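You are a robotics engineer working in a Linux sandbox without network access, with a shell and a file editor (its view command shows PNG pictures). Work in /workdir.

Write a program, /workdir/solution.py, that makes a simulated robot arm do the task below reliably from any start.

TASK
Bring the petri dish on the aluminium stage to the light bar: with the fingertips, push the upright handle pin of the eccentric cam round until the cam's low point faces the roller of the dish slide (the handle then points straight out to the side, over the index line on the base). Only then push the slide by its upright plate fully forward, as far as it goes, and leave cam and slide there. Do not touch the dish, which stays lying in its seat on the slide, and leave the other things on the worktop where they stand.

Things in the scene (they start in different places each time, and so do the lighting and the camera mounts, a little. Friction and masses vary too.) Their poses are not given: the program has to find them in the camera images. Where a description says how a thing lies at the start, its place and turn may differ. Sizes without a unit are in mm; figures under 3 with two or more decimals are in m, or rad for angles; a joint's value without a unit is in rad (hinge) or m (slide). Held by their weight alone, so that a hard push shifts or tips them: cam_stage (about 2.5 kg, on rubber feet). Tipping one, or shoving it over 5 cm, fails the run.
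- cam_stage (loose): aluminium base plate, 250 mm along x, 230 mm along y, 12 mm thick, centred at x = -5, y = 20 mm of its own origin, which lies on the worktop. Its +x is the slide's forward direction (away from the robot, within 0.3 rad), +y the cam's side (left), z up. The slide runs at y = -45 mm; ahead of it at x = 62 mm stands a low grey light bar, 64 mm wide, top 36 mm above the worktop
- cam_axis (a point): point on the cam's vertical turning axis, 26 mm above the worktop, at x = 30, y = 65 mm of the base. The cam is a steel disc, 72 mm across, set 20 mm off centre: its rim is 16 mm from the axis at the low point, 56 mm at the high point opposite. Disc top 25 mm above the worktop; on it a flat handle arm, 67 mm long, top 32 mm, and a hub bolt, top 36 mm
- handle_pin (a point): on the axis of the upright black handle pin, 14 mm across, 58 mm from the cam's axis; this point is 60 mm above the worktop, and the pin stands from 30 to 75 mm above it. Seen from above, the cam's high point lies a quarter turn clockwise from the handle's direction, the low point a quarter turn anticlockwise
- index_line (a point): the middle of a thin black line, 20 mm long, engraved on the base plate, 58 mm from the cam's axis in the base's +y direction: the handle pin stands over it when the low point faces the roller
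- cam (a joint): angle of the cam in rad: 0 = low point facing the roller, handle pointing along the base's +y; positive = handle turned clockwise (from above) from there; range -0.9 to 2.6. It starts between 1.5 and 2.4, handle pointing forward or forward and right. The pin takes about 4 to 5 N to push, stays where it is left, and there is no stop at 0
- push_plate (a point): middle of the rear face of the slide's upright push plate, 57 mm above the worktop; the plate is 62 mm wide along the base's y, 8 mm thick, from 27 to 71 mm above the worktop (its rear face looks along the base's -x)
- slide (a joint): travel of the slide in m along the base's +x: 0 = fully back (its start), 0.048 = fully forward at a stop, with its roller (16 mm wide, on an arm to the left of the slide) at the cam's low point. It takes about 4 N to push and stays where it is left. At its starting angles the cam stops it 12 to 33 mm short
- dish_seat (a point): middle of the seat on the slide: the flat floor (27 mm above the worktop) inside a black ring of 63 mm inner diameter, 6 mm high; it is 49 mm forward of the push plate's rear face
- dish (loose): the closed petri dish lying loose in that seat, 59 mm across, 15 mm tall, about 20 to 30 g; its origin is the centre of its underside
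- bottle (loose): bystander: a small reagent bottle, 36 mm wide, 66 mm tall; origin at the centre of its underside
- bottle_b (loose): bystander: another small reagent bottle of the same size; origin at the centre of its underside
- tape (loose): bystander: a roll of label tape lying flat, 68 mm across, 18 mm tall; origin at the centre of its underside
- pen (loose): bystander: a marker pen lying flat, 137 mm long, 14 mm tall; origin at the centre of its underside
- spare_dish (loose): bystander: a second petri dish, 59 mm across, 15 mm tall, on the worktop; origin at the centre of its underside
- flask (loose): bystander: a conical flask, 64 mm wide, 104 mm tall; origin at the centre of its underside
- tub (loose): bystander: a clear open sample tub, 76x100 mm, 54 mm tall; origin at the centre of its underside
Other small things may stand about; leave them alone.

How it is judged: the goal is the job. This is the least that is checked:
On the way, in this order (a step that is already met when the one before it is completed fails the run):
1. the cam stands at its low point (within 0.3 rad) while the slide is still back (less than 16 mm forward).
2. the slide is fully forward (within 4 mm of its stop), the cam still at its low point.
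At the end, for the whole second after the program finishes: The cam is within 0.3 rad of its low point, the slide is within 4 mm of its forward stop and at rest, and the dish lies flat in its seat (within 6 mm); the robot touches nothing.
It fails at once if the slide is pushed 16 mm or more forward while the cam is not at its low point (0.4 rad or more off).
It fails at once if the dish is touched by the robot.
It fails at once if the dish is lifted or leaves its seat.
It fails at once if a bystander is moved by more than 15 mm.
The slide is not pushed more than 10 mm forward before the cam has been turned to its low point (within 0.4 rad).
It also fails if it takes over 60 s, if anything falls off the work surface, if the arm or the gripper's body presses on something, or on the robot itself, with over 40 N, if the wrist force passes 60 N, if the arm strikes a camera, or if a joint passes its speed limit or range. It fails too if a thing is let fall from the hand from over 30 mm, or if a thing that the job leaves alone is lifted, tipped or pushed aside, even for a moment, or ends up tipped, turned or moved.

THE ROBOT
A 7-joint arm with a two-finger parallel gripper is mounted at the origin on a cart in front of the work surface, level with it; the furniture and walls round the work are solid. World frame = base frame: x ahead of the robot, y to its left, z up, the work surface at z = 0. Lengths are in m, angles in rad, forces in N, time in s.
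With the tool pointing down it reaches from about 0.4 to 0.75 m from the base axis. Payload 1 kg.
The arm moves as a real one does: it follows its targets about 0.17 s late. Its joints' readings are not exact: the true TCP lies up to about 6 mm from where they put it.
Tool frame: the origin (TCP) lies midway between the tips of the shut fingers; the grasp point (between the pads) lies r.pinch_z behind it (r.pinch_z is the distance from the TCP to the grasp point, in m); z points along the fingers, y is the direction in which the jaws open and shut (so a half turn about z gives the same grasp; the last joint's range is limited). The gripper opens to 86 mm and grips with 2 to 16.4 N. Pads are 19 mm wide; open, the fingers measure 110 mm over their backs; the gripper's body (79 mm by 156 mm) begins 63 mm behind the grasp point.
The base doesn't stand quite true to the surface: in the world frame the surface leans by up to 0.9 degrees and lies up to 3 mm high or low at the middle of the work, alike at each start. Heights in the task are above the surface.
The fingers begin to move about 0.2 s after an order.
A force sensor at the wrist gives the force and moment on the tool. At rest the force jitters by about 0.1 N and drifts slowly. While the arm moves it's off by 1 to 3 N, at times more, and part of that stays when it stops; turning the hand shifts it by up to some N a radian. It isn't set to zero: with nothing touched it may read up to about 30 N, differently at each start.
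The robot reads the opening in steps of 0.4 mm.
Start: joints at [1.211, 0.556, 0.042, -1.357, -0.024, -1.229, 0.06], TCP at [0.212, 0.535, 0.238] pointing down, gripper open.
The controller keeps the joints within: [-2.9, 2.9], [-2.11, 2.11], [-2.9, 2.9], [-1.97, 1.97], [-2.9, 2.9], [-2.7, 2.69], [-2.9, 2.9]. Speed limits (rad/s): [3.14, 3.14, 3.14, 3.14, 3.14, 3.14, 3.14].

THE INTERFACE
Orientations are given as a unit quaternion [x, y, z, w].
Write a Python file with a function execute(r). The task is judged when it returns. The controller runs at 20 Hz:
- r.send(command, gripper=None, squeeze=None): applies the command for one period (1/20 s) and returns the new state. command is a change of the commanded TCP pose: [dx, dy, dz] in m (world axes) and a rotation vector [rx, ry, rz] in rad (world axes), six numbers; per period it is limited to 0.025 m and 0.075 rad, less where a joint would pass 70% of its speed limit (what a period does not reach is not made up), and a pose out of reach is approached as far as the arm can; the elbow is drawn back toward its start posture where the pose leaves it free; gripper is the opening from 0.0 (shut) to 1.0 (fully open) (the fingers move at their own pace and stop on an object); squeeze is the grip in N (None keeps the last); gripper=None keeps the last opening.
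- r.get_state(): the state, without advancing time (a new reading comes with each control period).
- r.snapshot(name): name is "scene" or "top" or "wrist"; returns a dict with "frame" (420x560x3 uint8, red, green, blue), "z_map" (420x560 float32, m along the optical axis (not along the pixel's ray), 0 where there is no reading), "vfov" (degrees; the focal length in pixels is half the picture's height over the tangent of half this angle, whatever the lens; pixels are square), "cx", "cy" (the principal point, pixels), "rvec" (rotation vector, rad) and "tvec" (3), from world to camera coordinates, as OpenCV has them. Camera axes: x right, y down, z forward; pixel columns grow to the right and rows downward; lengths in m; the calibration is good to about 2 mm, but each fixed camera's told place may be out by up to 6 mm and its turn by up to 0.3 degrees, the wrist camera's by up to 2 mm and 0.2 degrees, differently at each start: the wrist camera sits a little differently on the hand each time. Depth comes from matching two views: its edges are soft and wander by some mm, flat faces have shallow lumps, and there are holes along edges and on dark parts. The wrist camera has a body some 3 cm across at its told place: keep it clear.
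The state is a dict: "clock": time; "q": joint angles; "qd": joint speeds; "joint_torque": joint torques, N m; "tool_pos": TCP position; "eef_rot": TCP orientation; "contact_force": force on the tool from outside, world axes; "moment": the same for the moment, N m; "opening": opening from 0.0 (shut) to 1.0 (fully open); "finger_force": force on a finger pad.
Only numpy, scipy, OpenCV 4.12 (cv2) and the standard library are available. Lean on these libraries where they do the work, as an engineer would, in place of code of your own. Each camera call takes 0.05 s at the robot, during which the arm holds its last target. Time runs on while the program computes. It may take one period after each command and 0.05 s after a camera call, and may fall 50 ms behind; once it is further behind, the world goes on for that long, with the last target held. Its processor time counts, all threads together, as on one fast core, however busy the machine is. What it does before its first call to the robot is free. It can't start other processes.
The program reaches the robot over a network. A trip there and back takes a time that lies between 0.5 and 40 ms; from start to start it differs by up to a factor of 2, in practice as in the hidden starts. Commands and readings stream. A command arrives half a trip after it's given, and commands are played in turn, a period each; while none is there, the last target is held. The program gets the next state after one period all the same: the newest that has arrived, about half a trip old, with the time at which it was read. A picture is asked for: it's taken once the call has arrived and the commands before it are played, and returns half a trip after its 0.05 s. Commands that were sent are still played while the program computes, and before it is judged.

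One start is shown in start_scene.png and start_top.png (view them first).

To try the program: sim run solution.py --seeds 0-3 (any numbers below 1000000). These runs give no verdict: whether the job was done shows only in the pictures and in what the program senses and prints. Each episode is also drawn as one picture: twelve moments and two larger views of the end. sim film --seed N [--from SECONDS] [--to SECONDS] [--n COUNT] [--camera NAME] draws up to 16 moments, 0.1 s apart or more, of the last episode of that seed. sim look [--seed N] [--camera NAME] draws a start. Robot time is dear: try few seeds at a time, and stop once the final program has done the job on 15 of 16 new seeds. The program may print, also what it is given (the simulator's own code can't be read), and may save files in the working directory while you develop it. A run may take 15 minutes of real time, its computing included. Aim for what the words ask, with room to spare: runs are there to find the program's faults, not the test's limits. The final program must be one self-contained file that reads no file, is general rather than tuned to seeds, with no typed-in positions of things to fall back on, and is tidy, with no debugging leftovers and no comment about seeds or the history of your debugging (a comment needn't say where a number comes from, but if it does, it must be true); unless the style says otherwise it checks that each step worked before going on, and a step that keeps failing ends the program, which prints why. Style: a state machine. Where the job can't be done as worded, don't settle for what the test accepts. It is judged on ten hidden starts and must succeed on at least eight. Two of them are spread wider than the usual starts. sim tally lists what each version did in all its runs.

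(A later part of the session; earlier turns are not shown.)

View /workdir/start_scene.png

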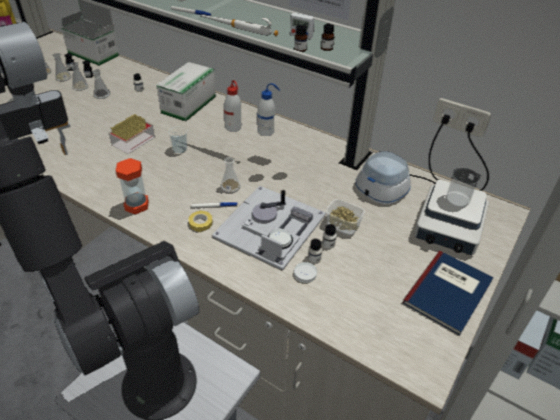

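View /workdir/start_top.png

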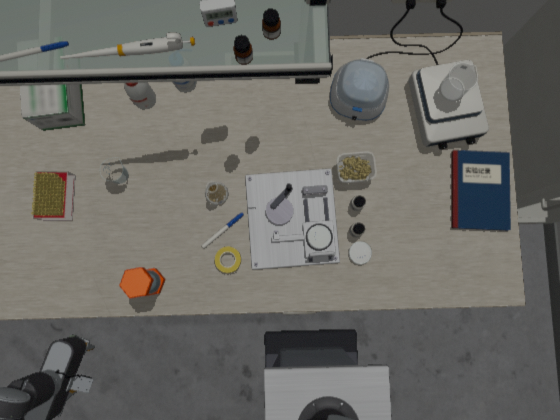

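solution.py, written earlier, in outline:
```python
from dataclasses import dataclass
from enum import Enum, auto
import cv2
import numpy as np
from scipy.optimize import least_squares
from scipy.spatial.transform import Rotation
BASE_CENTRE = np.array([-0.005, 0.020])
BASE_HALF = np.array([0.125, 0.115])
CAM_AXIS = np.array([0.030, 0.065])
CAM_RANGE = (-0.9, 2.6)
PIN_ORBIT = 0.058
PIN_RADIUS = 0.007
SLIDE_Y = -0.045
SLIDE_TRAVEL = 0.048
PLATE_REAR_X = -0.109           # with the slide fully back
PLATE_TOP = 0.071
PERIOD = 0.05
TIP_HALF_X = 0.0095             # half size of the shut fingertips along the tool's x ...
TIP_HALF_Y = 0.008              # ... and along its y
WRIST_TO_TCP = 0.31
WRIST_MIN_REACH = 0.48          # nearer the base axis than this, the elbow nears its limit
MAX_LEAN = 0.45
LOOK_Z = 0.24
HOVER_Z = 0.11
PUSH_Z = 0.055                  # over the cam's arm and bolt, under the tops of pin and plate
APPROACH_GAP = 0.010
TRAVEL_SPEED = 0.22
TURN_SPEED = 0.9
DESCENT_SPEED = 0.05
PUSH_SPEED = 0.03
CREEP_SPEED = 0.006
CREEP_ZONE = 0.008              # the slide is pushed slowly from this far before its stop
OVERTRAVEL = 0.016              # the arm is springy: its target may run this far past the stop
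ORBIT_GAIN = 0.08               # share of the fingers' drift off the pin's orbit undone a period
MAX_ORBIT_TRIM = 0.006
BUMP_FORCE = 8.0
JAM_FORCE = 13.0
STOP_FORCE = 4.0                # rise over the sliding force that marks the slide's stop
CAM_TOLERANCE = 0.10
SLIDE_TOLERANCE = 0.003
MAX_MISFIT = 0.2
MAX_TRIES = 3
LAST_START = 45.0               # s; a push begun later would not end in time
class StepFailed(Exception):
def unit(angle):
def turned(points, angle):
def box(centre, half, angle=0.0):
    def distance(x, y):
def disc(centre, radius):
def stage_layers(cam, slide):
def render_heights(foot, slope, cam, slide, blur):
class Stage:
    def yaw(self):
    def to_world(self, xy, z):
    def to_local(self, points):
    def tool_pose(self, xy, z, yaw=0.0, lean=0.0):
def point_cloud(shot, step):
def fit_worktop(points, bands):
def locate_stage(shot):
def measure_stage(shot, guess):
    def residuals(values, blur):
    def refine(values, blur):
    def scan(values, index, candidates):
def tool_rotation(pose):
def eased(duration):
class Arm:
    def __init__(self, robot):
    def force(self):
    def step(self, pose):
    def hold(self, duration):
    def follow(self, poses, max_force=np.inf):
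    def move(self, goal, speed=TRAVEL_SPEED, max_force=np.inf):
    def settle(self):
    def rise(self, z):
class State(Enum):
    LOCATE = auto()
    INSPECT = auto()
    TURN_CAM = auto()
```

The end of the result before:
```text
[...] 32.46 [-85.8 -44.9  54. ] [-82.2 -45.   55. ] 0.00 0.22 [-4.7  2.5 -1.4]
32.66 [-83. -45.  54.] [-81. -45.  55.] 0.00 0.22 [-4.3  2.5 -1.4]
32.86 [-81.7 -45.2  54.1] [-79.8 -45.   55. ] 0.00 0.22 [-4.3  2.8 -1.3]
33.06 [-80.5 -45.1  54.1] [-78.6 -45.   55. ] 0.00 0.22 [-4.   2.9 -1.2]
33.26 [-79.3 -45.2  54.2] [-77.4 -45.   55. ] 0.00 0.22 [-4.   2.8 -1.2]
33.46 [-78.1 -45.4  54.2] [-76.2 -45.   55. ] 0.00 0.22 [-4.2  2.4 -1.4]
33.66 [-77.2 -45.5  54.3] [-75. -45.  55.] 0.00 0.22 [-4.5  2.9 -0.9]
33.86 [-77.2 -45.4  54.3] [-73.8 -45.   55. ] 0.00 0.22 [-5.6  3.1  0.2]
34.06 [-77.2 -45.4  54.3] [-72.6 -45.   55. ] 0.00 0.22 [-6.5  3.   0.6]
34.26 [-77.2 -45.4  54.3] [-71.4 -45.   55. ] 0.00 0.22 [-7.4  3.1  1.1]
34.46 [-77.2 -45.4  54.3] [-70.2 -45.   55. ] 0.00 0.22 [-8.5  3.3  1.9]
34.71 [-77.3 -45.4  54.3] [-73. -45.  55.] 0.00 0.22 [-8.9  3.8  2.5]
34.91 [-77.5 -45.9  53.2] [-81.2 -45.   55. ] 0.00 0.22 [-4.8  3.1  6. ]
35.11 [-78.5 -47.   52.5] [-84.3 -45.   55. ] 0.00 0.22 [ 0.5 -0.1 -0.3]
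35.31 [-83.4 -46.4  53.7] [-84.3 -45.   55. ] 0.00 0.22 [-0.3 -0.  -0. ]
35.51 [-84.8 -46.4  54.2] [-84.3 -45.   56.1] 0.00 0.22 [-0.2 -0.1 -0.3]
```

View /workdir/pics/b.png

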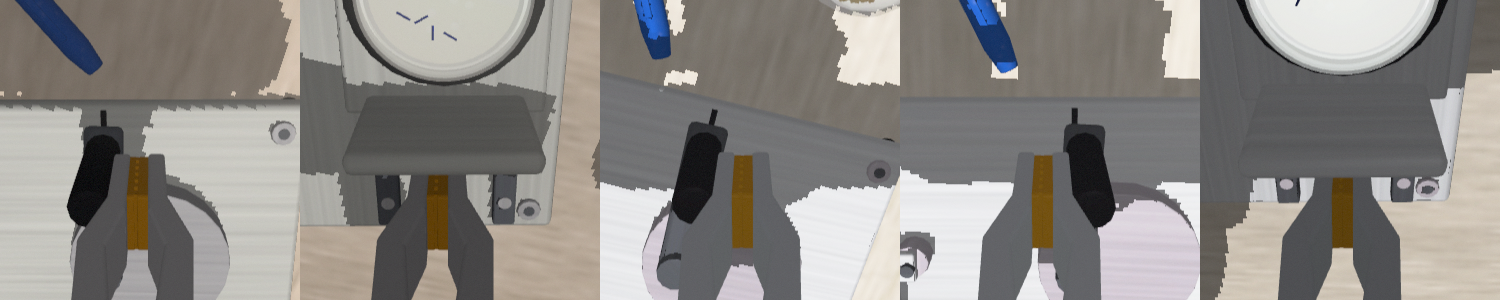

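```bash
cd /workdir; cat > dev/arc.py <<'E'
import sys,pickle,glob,numpy as np; sys.path.insert(0,'.')
from solution import *
np.set_printoptions(precision=1,suppress=True,linewidth=200)
for fn in sorted(glob.glob('data/r*.pkl'))[-int(sys.argv[1]):]:
    log,shots=pickle.load(open(fn,'rb'));print(fn)
    for i,(s,p,b,(o,q),tr) in enumerate(log):
        st=Stage(o,Rotation.from_quat(q),0,0); L=st.to_local(s['tool_pos']); C=st.to_local(p[:3])
        if L[2]<.066 and tr=={'TURN_CAM':1,'PUSH_SLIDE':0} and i%3==0:
            e=Rotation.from_quat(s['eef_rot']).as_euler('ZYX'); h=e[0]-st.yaw
            F=st.rotation.inv().apply(s['contact_force']-b)
            print('%.2f'%s['clock'],'cmdyaw %.2f yaw %.2f'%(p[3]-st.yaw,h),'tilt',np.degrees([e[1],(e[2]%(2*np.pi))-np.pi]),'meas',turned(L[:2]-CAM_AXIS,-h)*1e3,'z %.1f'%(L[2]*1e3),'cmd',turned(C[:2]-CAM_AXIS,-h)*1e3,'F',np.r_[turned(F[:2],-h),F[2]],s['q'].round(2).tolist())
E
python3 dev/arc.py 2
```

```text
data/r1799217507.71.pkl
6.06 cmdyaw -0.35 yaw -0.35 tilt [ 0.1 -0.1] meas [ 58.9 -26.5] z 64.1 cmd [ 58.1 -24.8] F [ 0.5 -0.3  0.3] [0.13, 0.89, -0.02, -1.27, 0.02, -0.98, 0.2]
6.21 cmdyaw -0.35 yaw -0.35 tilt [ 0.1 -0.1] meas [ 58.8 -26.6] z 57.0 cmd [ 58.1 -24.8] F [-0.2  0.3 -0. ] [0.13, 0.89, -0.02, -1.28, 0.02, -0.97, 0.2]
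6.36 cmdyaw -0.35 yaw -0.35 tilt [ 0.1 -0.1] meas [ 58.8 -26.6] z 54.2 cmd [ 58.1 -24.8] F [-0.2  0.3 -0.3] [0.13, 0.9, -0.01, -1.28, 0.01, -0.96, 0.21]
6.51 cmdyaw -0.35 yaw -0.35 tilt [ 0.  -0.1] meas [ 59.  -26.6] z 53.5 cmd [ 58.1 -24.8] F [ 0.2 -0.  -0.1] [0.13, 0.9, -0.01, -1.28, 0.01, -0.96, 0.21]
6.66 cmdyaw -0.35 yaw -0.35 tilt [ 0.1 -0.1] meas [ 58.7 -26.6] z 52.8 cmd [ 58.1 -24.3] F [ 0.1 -0.  -0.1] [0.12, 0.9, -0.01, -1.29, 0.0, -0.96, 0.21]
6.81 cmdyaw -0.35 yaw -0.35 tilt [ 0.1 -0.1] meas [ 58.6 -25.5] z 52.4 cmd [ 58.1 -21.9] F [ 0.3  0.2 -0.4] [0.12, 0.9, -0.0, -1.29, -0.0, -0.96, 0.22]
6.96 cmdyaw -0.35 yaw -0.35 tilt [ 0.1 -0.1] meas [ 58.7 -23.8] z 52.1 cmd [ 58.1 -18.6] F [0.1 0.3 0. ] [0.12, 0.9, 0.0, -1.29, -0.0, -0.96, 0.22]
7.11 cmdyaw -0.35 yaw -0.36 tilt [ 0.1 -0.1] meas [ 58.9 -22.3] z 51.9 cmd [ 58.1 -15.8] F [0.2 0.1 0.1] [0.12, 0.9, 0.01, -1.29, -0.01, -0.96, 0.23]
7.26 cmdyaw -0.35 yaw -0.35 tilt [ 0.2 -0.1] meas [ 58.1 -18.9] z 51.7 cmd [ 58.1 -14.7] F [-0.  -0.3 -0.2] [0.13, 0.9, 0.01, -1.29, -0.01, -0.96, 0.24]
7.41 cmdyaw -0.34 yaw -0.35 tilt [ 0.2 -0.1] meas [ 58.  -17.5] z 51.5 cmd [ 57.8 -14.4] F [ 0.1 -0.5  0.2] [0.13, 0.9, 0.01, -1.29, -0.01, -0.96, 0.24]
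7.56 cmdyaw -0.31 yaw -0.34 tilt [ 0.2 -0.3] meas [ 57.8 -17.6] z 51.7 cmd [ 57.8 -13.8] F [-0.  -2.2 -2.1] [0.13, 0.89, 0.02, -1.29, -0.02, -0.96, 0.23]
7.71 cmdyaw -0.27 yaw -0.30 tilt [ 0.2 -0.4] meas [ 57.5 -18.7] z 52.1 cmd [ 57.8 -13.3] F [ 0.5 -4.7 -4.6] [0.12, 0.89, 0.03, -1.29, -0.03, -0.97, 0.21]
7.86 cmdyaw -0.22 yaw -0.26 tilt [ 0.1 -0.3] meas [ 57.5 -17.8] z 52.6 cmd [ 57.8 -12.7] F [-0.2 -4.7 -5. ] [0.12, 0.89, 0.04, -1.29, -0.04, -0.97, 0.17]
8.01 cmdyaw -0.15 yaw -0.20 tilt [ 0.1 -0.2] meas [ 57.4 -17.2] z 53.0 cmd [ 57.9 -12.2] F [-0.4 -4.4 -4.7] [0.12, 0.89, 0.06, -1.29, -0.06, -0.97, 0.13]
8.16 cmdyaw -0.07 yaw -0.13 tilt [ 0.1 -0.2] meas [ 57.2 -17.5] z 53.1 cmd [ 58.  -11.7] F [ 0.4 -5.  -5.2] [0.11, 0.89, 0.08, -1.29, -0.08, -0.97, 0.08]
8.31 cmdyaw 0.02 yaw -0.05 tilt [ 0.1 -0.2] meas [ 57.1 -17.6] z 53.1 cmd [ 58.1 -11.3] F [-0.9 -4.4 -5. ] [0.11, 0.88, 0.09, -1.29, -0.09, -0.97, 0.01]
8.46 cmdyaw 0.11 yaw 0.04 tilt [ 0.1 -0.2] meas [ 56.9 -17.8] z 53.3 cmd [ 58.2 -10.9] F [-0.6 -5.  -5.4] [0.11, 0.88, 0.11, -1.3, -0.11, -0.97, -0.06]
8.61 cmdyaw 0.22 yaw 0.14 tilt [ 0.1 -0.2] meas [ 56.8 -18. ] z 53.4 cmd [ 58.3 -10.6] F [-0.6 -4.3 -5.4] [0.11, 0.88, 0.13, -1.3, -0.13, -0.97, -0.13]
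8.76 cmdyaw 0.33 yaw 0.25 tilt [ 0.1 -0.2] meas [ 56.7 -18.1] z 53.6 cmd [ 58.4 -10.3] F [ 0.  -5.6 -5.4] [0.1, 0.87, 0.15, -1.31, -0.15, -0.97, -0.22]
8.91 cmdyaw 0.44 yaw 0.36 tilt [ 0.1 -0.2] meas [ 56.6 -18.1] z 53.9 cmd [ 58.6 -10.2] F [-1.6 -5.1 -6. ] [0.1, 0.87, 0.17, -1.32, -0.17, -0.97, -0.3]
9.06 cmdyaw 0.55 yaw 0.47 tilt [ 0.1 -0.3] meas [ 56.5 -18.2] z 54.1 cmd [ 58.7 -10. ] F [-0.6 -6.3 -5.3] [0.1, 0.86, 0.19, -1.33, -0.18, -0.96, -0.39]
9.21 cmdyaw 0.67 yaw 0.58 tilt [ 0.1 -0.3] meas [ 56.5 -18.3] z 54.2 cmd [ 58.8 -10. ] F [-1.  -5.6 -4. ] [0.1, 0.85, 0.21, -1.35, -0.2, -0.96, -0.48]
9.36 cmdyaw 0.78 yaw 0.70 tilt [ 0.  -0.3] meas [ 56.5 -18.5] z 54.6 cmd [ 59. -10.] F [-2.1 -5.7 -4.7] [0.1, 0.85, 0.23, -1.37, -0.22, -0.95, -0.58]
9.51 cmdyaw 0.89 yaw 0.81 tilt [ 0.  -0.4] meas [ 56.7 -18.7] z 55.0 cmd [ 59.1 -10.1] F [-1.8 -5.3 -4.2] [0.1, 0.84, 0.24, -1.39, -0.23, -0.94, -0.67]
9.66 cmdyaw 1.00 yaw 0.92 tilt [-0.  -0.4] meas [ 56.9 -18.9] z 55.2 cmd [ 59.1 -10.2] F [-2.3 -5.9 -4.3] [0.1, 0.83, 0.26, -1.41, -0.24, -0.93, -0.76]
9.81 cmdyaw 1.11 yaw 1.03 tilt [-0.  -0.5] meas [ 56.9 -18.9] z 55.3 cmd [ 59.  -10.4] F [-2.5 -6.2 -3.4] [0.1, 0.82, 0.27, -1.43, -0.25, -0.92, -0.85]
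9.96 cmdyaw 1.20 yaw 1.13 tilt [-0.1 -0.6] meas [ 57.1 -19.2] z 55.7 cmd [ 58.9 -10.7] F [-2.2 -5.4 -4.8] [0.1, 0.81, 0.28, -1.45, -0.26, -0.91, -0.94]
10.11 cmdyaw 1.29 yaw 1.22 tilt [-0.1 -0.6] meas [ 57.3 -19.4] z 55.9 cmd [ 58.8 -11.1] F [-2.1 -5.8 -3.5] [0.1, 0.8, 0.28, -1.47, -0.26, -0.9, -1.02]
10.26 cmdyaw 1.37 yaw 1.31 tilt [-0.1 -0.7] meas [ 57.3 -19.6] z 56.0 cmd [ 58.6 -11.5] F [-2.5 -6.2 -3.7] [0.1, 0.79, 0.29, -1.49, -0.27, -0.89, -1.1]
10.41 cmdyaw 1.44 yaw 1.39 tilt [-0.1 -0.7] meas [ 57.4 -19.9] z 56.2 cmd [ 58.3 -11.9] F [-2.2 -5.8 -4.3] [0.1, 0.78, 0.29, -1.51, -0.27, -0.88, -1.17]
10.56 cmdyaw 1.49 yaw 1.45 tilt [-0.1 -0.8] meas [ 57.3 -20.4] z 56.2 cmd [ 58.  -12.5] F [-1.6 -5.6 -5.2] [0.1, 0.78, 0.29, -1.52, -0.27, -0.87, -1.23]
10.71 cmdyaw 1.54 yaw 1.50 tilt [-0.2 -0.9] meas [ 57.1 -21.2] z 56.3 cmd [ 57.7 -13.1] F [-0.9 -5.8 -4.4] [0.1, 0.77, 0.29, -1.53, -0.27, -0.86, -1.28]
10.86 cmdyaw 1.56 yaw 1.54 tilt [-0.2 -0.7] meas [ 57.4 -20.3] z 56.1 cmd [ 57.2 -13.8] F [-0.5 -6.  -1.9] [0.1, 0.77, 0.29, -1.54, -0.26, -0.86, -1.32]
11.01 cmdyaw 1.57 yaw 1.56 tilt [-0.2 -0.6] meas [ 57.6 -19.2] z 56.0 cmd [ 56.9 -14.5] F [ 0.4 -6.   1. ] [0.11, 0.77, 0.28, -1.54, -0.25, -0.86, -1.34]
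11.16 cmdyaw 1.57 yaw 1.57 tilt [-0.1 -0.5] meas [ 57.8 -17.9] z 56.0 cmd [ 56.8 -14.9] F [ 1.7 -6.5  1.7] [0.12, 0.77, 0.27, -1.54, -0.24, -0.86, -1.36]
11.31 cmdyaw 1.57 yaw 1.57 tilt [-0.1 -0.4] meas [ 58.  -16.3] z 56.0 cmd [ 56.7 -15. ] F [ 2.5 -6.4  2.8] [0.13, 0.77, 0.25, -1.54, -0.23, -0.86, -1.37]
11.51 cmdyaw 1.57 yaw 1.57 tilt [-0.1 -0.3] meas [ 58.2 -14.7] z 56.0 cmd [ 56.8 -15.6] F [ 2.  -6.3  1.8] [0.14, 0.77, 0.24, -1.54, -0.22, -0.86, -1.38]
11.66 cmdyaw 1.57 yaw 1.57 tilt [0.  0.1] meas [ 57.  -14.8] z 55.6 cmd [ 57.5 -21.1] F [ 0.6 -2.2  0.6] [0.14, 0.77, 0.23, -1.53, -0.21, -0.87, -1.38]
11.81 cmdyaw 1.57 yaw 1.57 tilt [0.2 0.3] meas [ 53.4 -18.7] z 53.1 cmd [ 58.1 -24.7] F [-0.3 -1.5 -0.3] [0.15, 0.79, 0.22, -1.5, -0.21, -0.88, -1.39]
11.96 cmdyaw 1.57 yaw 1.57 tilt [0.  0.1] meas [ 56.1 -22.9] z 53.0 cmd [ 58.1 -24.8] F [-0.1 -1.7  0.1] [0.15, 0.79, 0.21, -1.49, -0.2, -0.88, -1.4]
12.11 cmdyaw 1.57 yaw 1.57 tilt [0.1 0. ] meas [ 55.7 -24. ] z 53.3 cmd [ 58.1 -24.8] F [-0.4 -1.4 -0.2] [0.16, 0.8, 0.2, -1.48, -0.19, -0.88, -1.4]
12.26 cmdyaw 1.57 yaw 1.57 tilt [ 0. -0.] meas [ 56.2 -24.5] z 53.5 cmd [ 58.1 -24.9] F [ 0.1 -1.6 -0.2] [0.16, 0.8, 0.19, -1.48, -0.18, -0.88, -1.41]
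12.41 cmdyaw 1.57 yaw 1.57 tilt [-0.   0.4] meas [ 56.4 -22.9] z 55.6 cmd [ 58.2 -25. ] F [-0.2 -1.5 -0.4] [0.17, 0.8, 0.19, -1.47, -0.17, -0.89, -1.42]
data/r1799217624.18.pkl
6.58 cmdyaw -0.61 yaw -0.61 tilt [ 0.  -0.1] meas [ 59.1 -25.4] z 63.5 cmd [ 58.1 -24.8] F [-0.4  0.1  0.4] [0.01, 0.83, -0.1, -1.43, 0.09, -0.89, 0.45]
6.73 cmdyaw -0.61 yaw -0.61 tilt [ 0.  -0.1] meas [ 59.  -25.6] z 56.9 cmd [ 58.1 -24.9] F [-0.   0.3  0.1] [0.0, 0.84, -0.09, -1.43, 0.09, -0.88, 0.46]
6.88 cmdyaw -0.61 yaw -0.61 tilt [ 0.  -0.1] meas [ 59.  -25.6] z 54.2 cmd [ 58.1 -24.9] F [-0.2 -0.2 -0.2] [0.0, 0.84, -0.09, -1.44, 0.08, -0.87, 0.46]
7.03 cmdyaw -0.61 yaw -0.61 tilt [ 0.  -0.1] meas [ 59.  -25.6] z 53.2 cmd [ 58.1 -24.9] F [-0.  -0.4 -0.1] [-0.0, 0.84, -0.08, -1.44, 0.08, -0.87, 0.47]
7.18 cmdyaw -0.61 yaw -0.61 tilt [ 0.1 -0.1] meas [ 58.7 -25.7] z 52.4 cmd [ 58.1 -24.3] F [ 0.1 -0.1 -0. ] [-0.01, 0.84, -0.07, -1.44, 0.07, -0.87, 0.47]
7.33 cmdyaw -0.61 yaw -0.61 tilt [ 0.1 -0.2] meas [ 58.6 -24.6] z 51.9 cmd [ 58.1 -21.9] F [-0.1 -0.5  0.2] [-0.01, 0.84, -0.07, -1.44, 0.07, -0.87, 0.48]
7.48 cmdyaw -0.61 yaw -0.61 tilt [ 0.2 -0.2] meas [ 57.9 -22.5] z 51.5 cmd [ 58.1 -18.8] F [ 0.1 -0.1 -0.2] [-0.01, 0.84, -0.06, -1.44, 0.06, -0.87, 0.48]
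7.63 cmdyaw -0.61 yaw -0.62 tilt [ 0.3 -0.2] meas [ 57.  -20.9] z 51.3 cmd [ 58.1 -15.9] F [ 0.   0.  -0.4] [-0.01, 0.84, -0.06, -1.44, 0.06, -0.87, 0.49]
7.78 cmdyaw -0.61 yaw -0.61 tilt [ 0.1 -0.1] meas [ 58.7 -17.7] z 52.5 cmd [ 58.1 -14.8] F [ 0.1 -0.2 -0.1] [-0.01, 0.84, -0.05, -1.43, 0.05, -0.87, 0.5]
7.93 cmdyaw -0.60 yaw -0.61 tilt [ 0.1 -0.2] meas [ 58.2 -16.3] z 52.3 cmd [ 57.8 -14.5] F [-0.  -0.1  0.2] [-0.01, 0.84, -0.05, -1.43, 0.04, -0.87, 0.5]
8.08 cmdyaw -0.58 yaw -0.60 tilt [ 0.1 -0.3] meas [ 58.  -16.6] z 52.3 cmd [ 57.8 -13.9] F [ 0.5 -1.6 -0.7] [-0.01, 0.84, -0.04, -1.43, 0.04, -0.87, 0.5]
8.23 cmdyaw -0.54 yaw -0.57 tilt [ 0.2 -0.4] meas [ 57.6 -18.3] z 52.3 cmd [ 57.9 -13.2] F [ 0.  -3.7 -2. ] [-0.02, 0.84, -0.03, -1.43, 0.02, -0.88, 0.48]
8.38 cmdyaw -0.48 yaw -0.52 tilt [ 0.2 -0.4] meas [ 57.4 -19.1] z 52.3 cmd [ 57.9 -12.6] F [ 0.1 -5.5 -2.3] [-0.02, 0.84, -0.02, -1.43, 0.01, -0.88, 0.44]
8.53 cmdyaw -0.41 yaw -0.46 tilt [ 0.1 -0.2] meas [ 57.5 -17.4] z 52.5 cmd [ 57.9 -12.1] F [ 0.7 -5.  -4.5] [-0.03, 0.83, 0.0, -1.43, -0.01, -0.88, 0.4]
8.68 cmdyaw -0.33 yaw -0.39 tilt [ 0.1 -0.2] meas [ 57.4 -17.1] z 52.7 cmd [ 57.9 -11.6] F [ 0.5 -4.7 -4.1] [-0.03, 0.83, 0.02, -1.43, -0.03, -0.88, 0.35]
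8.83 cmdyaw -0.24 yaw -0.31 tilt [ 0.1 -0.2] meas [ 57.3 -17.3] z 52.7 cmd [ 58.  -11.2] F [-0.5 -4.5 -4.4] [-0.04, 0.83, 0.05, -1.43, -0.05, -0.89, 0.29]
8.98 cmdyaw -0.14 yaw -0.21 tilt [ 0.1 -0.2] meas [ 57.2 -17.4] z 52.7 cmd [ 58.1 -10.8] F [ 1.3 -5.2 -5. ] [-0.04, 0.83, 0.07, -1.43, -0.07, -0.89, 0.22]
9.13 cmdyaw -0.03 yaw -0.11 tilt [ 0.1 -0.2] meas [ 57.1 -17.6] z 52.8 cmd [ 58.2 -10.4] F [-0.4 -4.8 -5.5] [-0.05, 0.83, 0.09, -1.43, -0.09, -0.89, 0.14]
9.28 cmdyaw 0.08 yaw -0.00 tilt [ 0.1 -0.2] meas [ 57.4 -17.8] z 53.5 cmd [ 58.3 -10.1] F [-2.1 -4.5 -3.3] [-0.05, 0.83, 0.12, -1.43, -0.11, -0.9, 0.06]
9.43 cmdyaw 0.20 yaw 0.11 tilt [-0.2 -0.2] meas [ 59.4 -18.5] z 55.0 cmd [58.3 -9.8] F [-3.3 -4.1 -2.3] [-0.05, 0.82, 0.14, -1.43, -0.14, -0.9, -0.03]
9.58 cmdyaw 0.33 yaw 0.24 tilt [-0.3 -0.3] meas [ 60.1 -19.3] z 55.7 cmd [57.8 -9.7] F [-1.8 -4.8 -2.9] [-0.06, 0.82, 0.16, -1.43, -0.16, -0.9, -0.12]
9.73 cmdyaw 0.45 yaw 0.36 tilt [-0.4 -0.4] meas [ 60.  -19.7] z 55.7 cmd [57.  -9.6] F [-0.2 -5.4 -4.4] [-0.06, 0.81, 0.19, -1.44, -0.18, -0.89, -0.22]
9.88 cmdyaw 0.58 yaw 0.49 tilt [-0.5 -0.5] meas [ 59.9 -20.4] z 56.2 cmd [56.3 -9.6] F [ 0.4 -5.5 -4. ] [-0.06, 0.81, 0.21, -1.46, -0.2, -0.89, -0.32]
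10.03 cmdyaw 0.71 yaw 0.62 tilt [-0.7 -0.6] meas [ 59.8 -21. ] z 56.5 cmd [55.5 -9.7] F [ 1.1 -4.1 -5.5] [-0.06, 0.8, 0.23, -1.47, -0.22, -0.88, -0.42]
10.18 cmdyaw 0.84 yaw 0.74 tilt [-0.8 -0.7] meas [ 59.5 -21.8] z 57.0 cmd [54.6 -9.8] F [ 1.  -5.  -5.3] [-0.07, 0.79, 0.25, -1.49, -0.23, -0.87, -0.53]
10.33 cmdyaw 0.96 yaw 0.87 tilt [-0.8 -0.9] meas [ 59.5 -22.4] z 57.2 cmd [ 53.8 -10. ] F [ 0.7 -5.3 -4.6] [-0.07, 0.78, 0.26, -1.51, -0.25, -0.86, -0.63]
10.48 cmdyaw 1.09 yaw 1.00 tilt [-0.9 -1. ] meas [ 59.2 -23.4] z 57.5 cmd [ 53.1 -10.2] F [ 1.8 -4.8 -5.4] [-0.07, 0.77, 0.28, -1.54, -0.26, -0.85, -0.73]
10.63 cmdyaw 1.20 yaw 1.12 tilt [-0.9 -1.2] meas [ 59.2 -23.9] z 57.6 cmd [ 53.1 -10.4] F [ 2.  -5.2 -6. ] [-0.07, 0.76, 0.29, -1.56, -0.27, -0.84, -0.83]
10.78 cmdyaw 1.31 yaw 1.23 tilt [-0.8 -1.3] meas [ 58.9 -24.8] z 57.9 cmd [ 53.1 -10.7] F [ 2.6 -4.8 -5.1] [-0.07, 0.75, 0.31, -1.58, -0.28, -0.83, -0.93]
10.93 cmdyaw 1.42 yaw 1.34 tilt [-0.8 -1.4] meas [ 58.9 -25.5] z 58.0 cmd [ 53. -11.] F [ 2.4 -5.6 -4.2] [-0.07, 0.74, 0.32, -1.6, -0.29, -0.82, -1.03]
11.08 cmdyaw 1.51 yaw 1.44 tilt [-0.7 -1.5] meas [ 58.8 -26.2] z 58.0 cmd [ 52.9 -11.3] F [ 3.4 -5.7 -5.5] [-0.07, 0.73, 0.32, -1.62, -0.29, -0.81, -1.11]
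11.23 cmdyaw 1.59 yaw 1.53 tilt [-0.7 -1.5] meas [ 58.8 -26.9] z 58.0 cmd [ 52.8 -11.7] F [ 3.1 -5.4 -4. ] [-0.07, 0.73, 0.33, -1.64, -0.29, -0.8, -1.2]
11.38 cmdyaw 1.67 yaw 1.61 tilt [-0.6 -1.6] meas [ 58.6 -27.6] z 58.1 cmd [ 52.7 -12.1] F [ 3.9 -6.2 -4.2] [-0.07, 0.72, 0.33, -1.65, -0.29, -0.79, -1.27]
11.53 cmdyaw 1.73 yaw 1.68 tilt [-0.6 -1.7] meas [ 57.9 -28.7] z 58.4 cmd [ 52.6 -12.6] F [ 4.5 -5.8 -3.5] [-0.07, 0.71, 0.33, -1.66, -0.29, -0.78, -1.34]
11.68 cmdyaw 1.77 yaw 1.74 tilt [-0.5 -1.8] meas [ 57.2 -30. ] z 58.6 cmd [ 52.4 -13.4] F [ 3.4 -6.2 -4. ] [-0.07, 0.71, 0.33, -1.67, -0.29, -0.78, -1.4]
11.83 cmdyaw 1.81 yaw 1.79 tilt [-0.5 -1.8] meas [ 57.3 -30.2] z 58.6 cmd [ 52.3 -14. ] F [ 3.1 -5.9 -3.6] [-0.07, 0.71, 0.32, -1.68, -0.29, -0.77, -1.44]
11.98 cmdyaw 1.82 yaw 1.81 tilt [-0.4 -1.8] meas [ 57.2 -30.4] z 58.6 cmd [ 52.1 -14.6] F [ 3.6 -6.3 -3.3] [-0.06, 0.71, 0.31, -1.68, -0.28, -0.77, -1.48]
12.13 cmdyaw 1.82 yaw 1.82 tilt [-0.4 -1.8] meas [ 57.5 -29.7] z 58.5 cmd [ 52.  -15.1] F [ 3.6 -6.5 -1.4] [-0.05, 0.71, 0.3, -1.68, -0.26, -0.77, -1.5]
12.28 cmdyaw 1.82 yaw 1.83 tilt [-0.4 -1.6] meas [ 58.1 -28.1] z 58.4 cmd [ 51.9 -15.3] F [ 3.9 -5.8 -0.2] [-0.04, 0.71, 0.29, -1.68, -0.25, -0.77, -1.51]
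12.48 cmdyaw 1.82 yaw 1.83 tilt [-0.4 -1.6] meas [ 58.4 -27.2] z 58.6 cmd [ 51.9 -15.4] F [ 3.6 -5.8 -4.2] [-0.03, 0.71, 0.27, -1.67, -0.23, -0.77, -1.52]
12.63 cmdyaw 1.82 yaw 1.83 tilt [-0.3 -1.5] meas [ 56.9 -27. ] z 60.0 cmd [ 53.8 -18.5] F [ 1.9 -3.4 -2.3] [-0.02, 0.71, 0.26, -1.67, -0.23, -0.77, -1.53]
12.78 cmdyaw 1.82 yaw 1.82 tilt [ 0. -1.] meas [ 55.4 -26.7] z 59.6 cmd [ 57.  -23.5] F [ 1.4 -1.9  1.8] [-0.01, 0.71, 0.24, -1.66, -0.22, -0.78, -1.54]
12.93 cmdyaw 1.82 yaw 1.82 tilt [ 0.1 -0.5] meas [ 55.3 -26.5] z 56.2 cmd [ 58.  -24.9] F [ 0.4 -2.6  1.4] [0.0, 0.72, 0.22, -1.64, -0.21, -0.79, -1.54]
13.08 cmdyaw 1.82 yaw 1.82 tilt [ 0.1 -0.3] meas [ 55.9 -26.4] z 54.8 cmd [ 58.  -24.9] F [-0.2 -2.5  1.9] [0.01, 0.73, 0.21, -1.64, -0.2, -0.79, -1.55]
13.23 cmdyaw 1.82 yaw 1.82 tilt [ 0.1 -0.3] meas [ 56.1 -26.4] z 54.4 cmd [ 58.1 -24.9] F [-0.6 -2.9  2.2] [0.02, 0.73, 0.2, -1.63, -0.19, -0.79, -1.56]
13.38 cmdyaw 1.82 yaw 1.82 tilt [ 0.1 -0.2] meas [ 56.2 -26.2] z 54.5 cmd [ 58.1 -24.9] F [-1.7 -4.4 -0.7] [0.03, 0.73, 0.19, -1.63, -0.18, -0.79, -1.56]
13.53 cmdyaw 1.82 yaw 1.82 tilt [-0.2  0.6] meas [ 58.2 -21.8] z 57.0 cmd [ 58.2 -25.1] F [-0.5 -3.6 -6.4] [0.03, 0.73, 0.18, -1.62, -0.16, -0.81, -1.57]
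```

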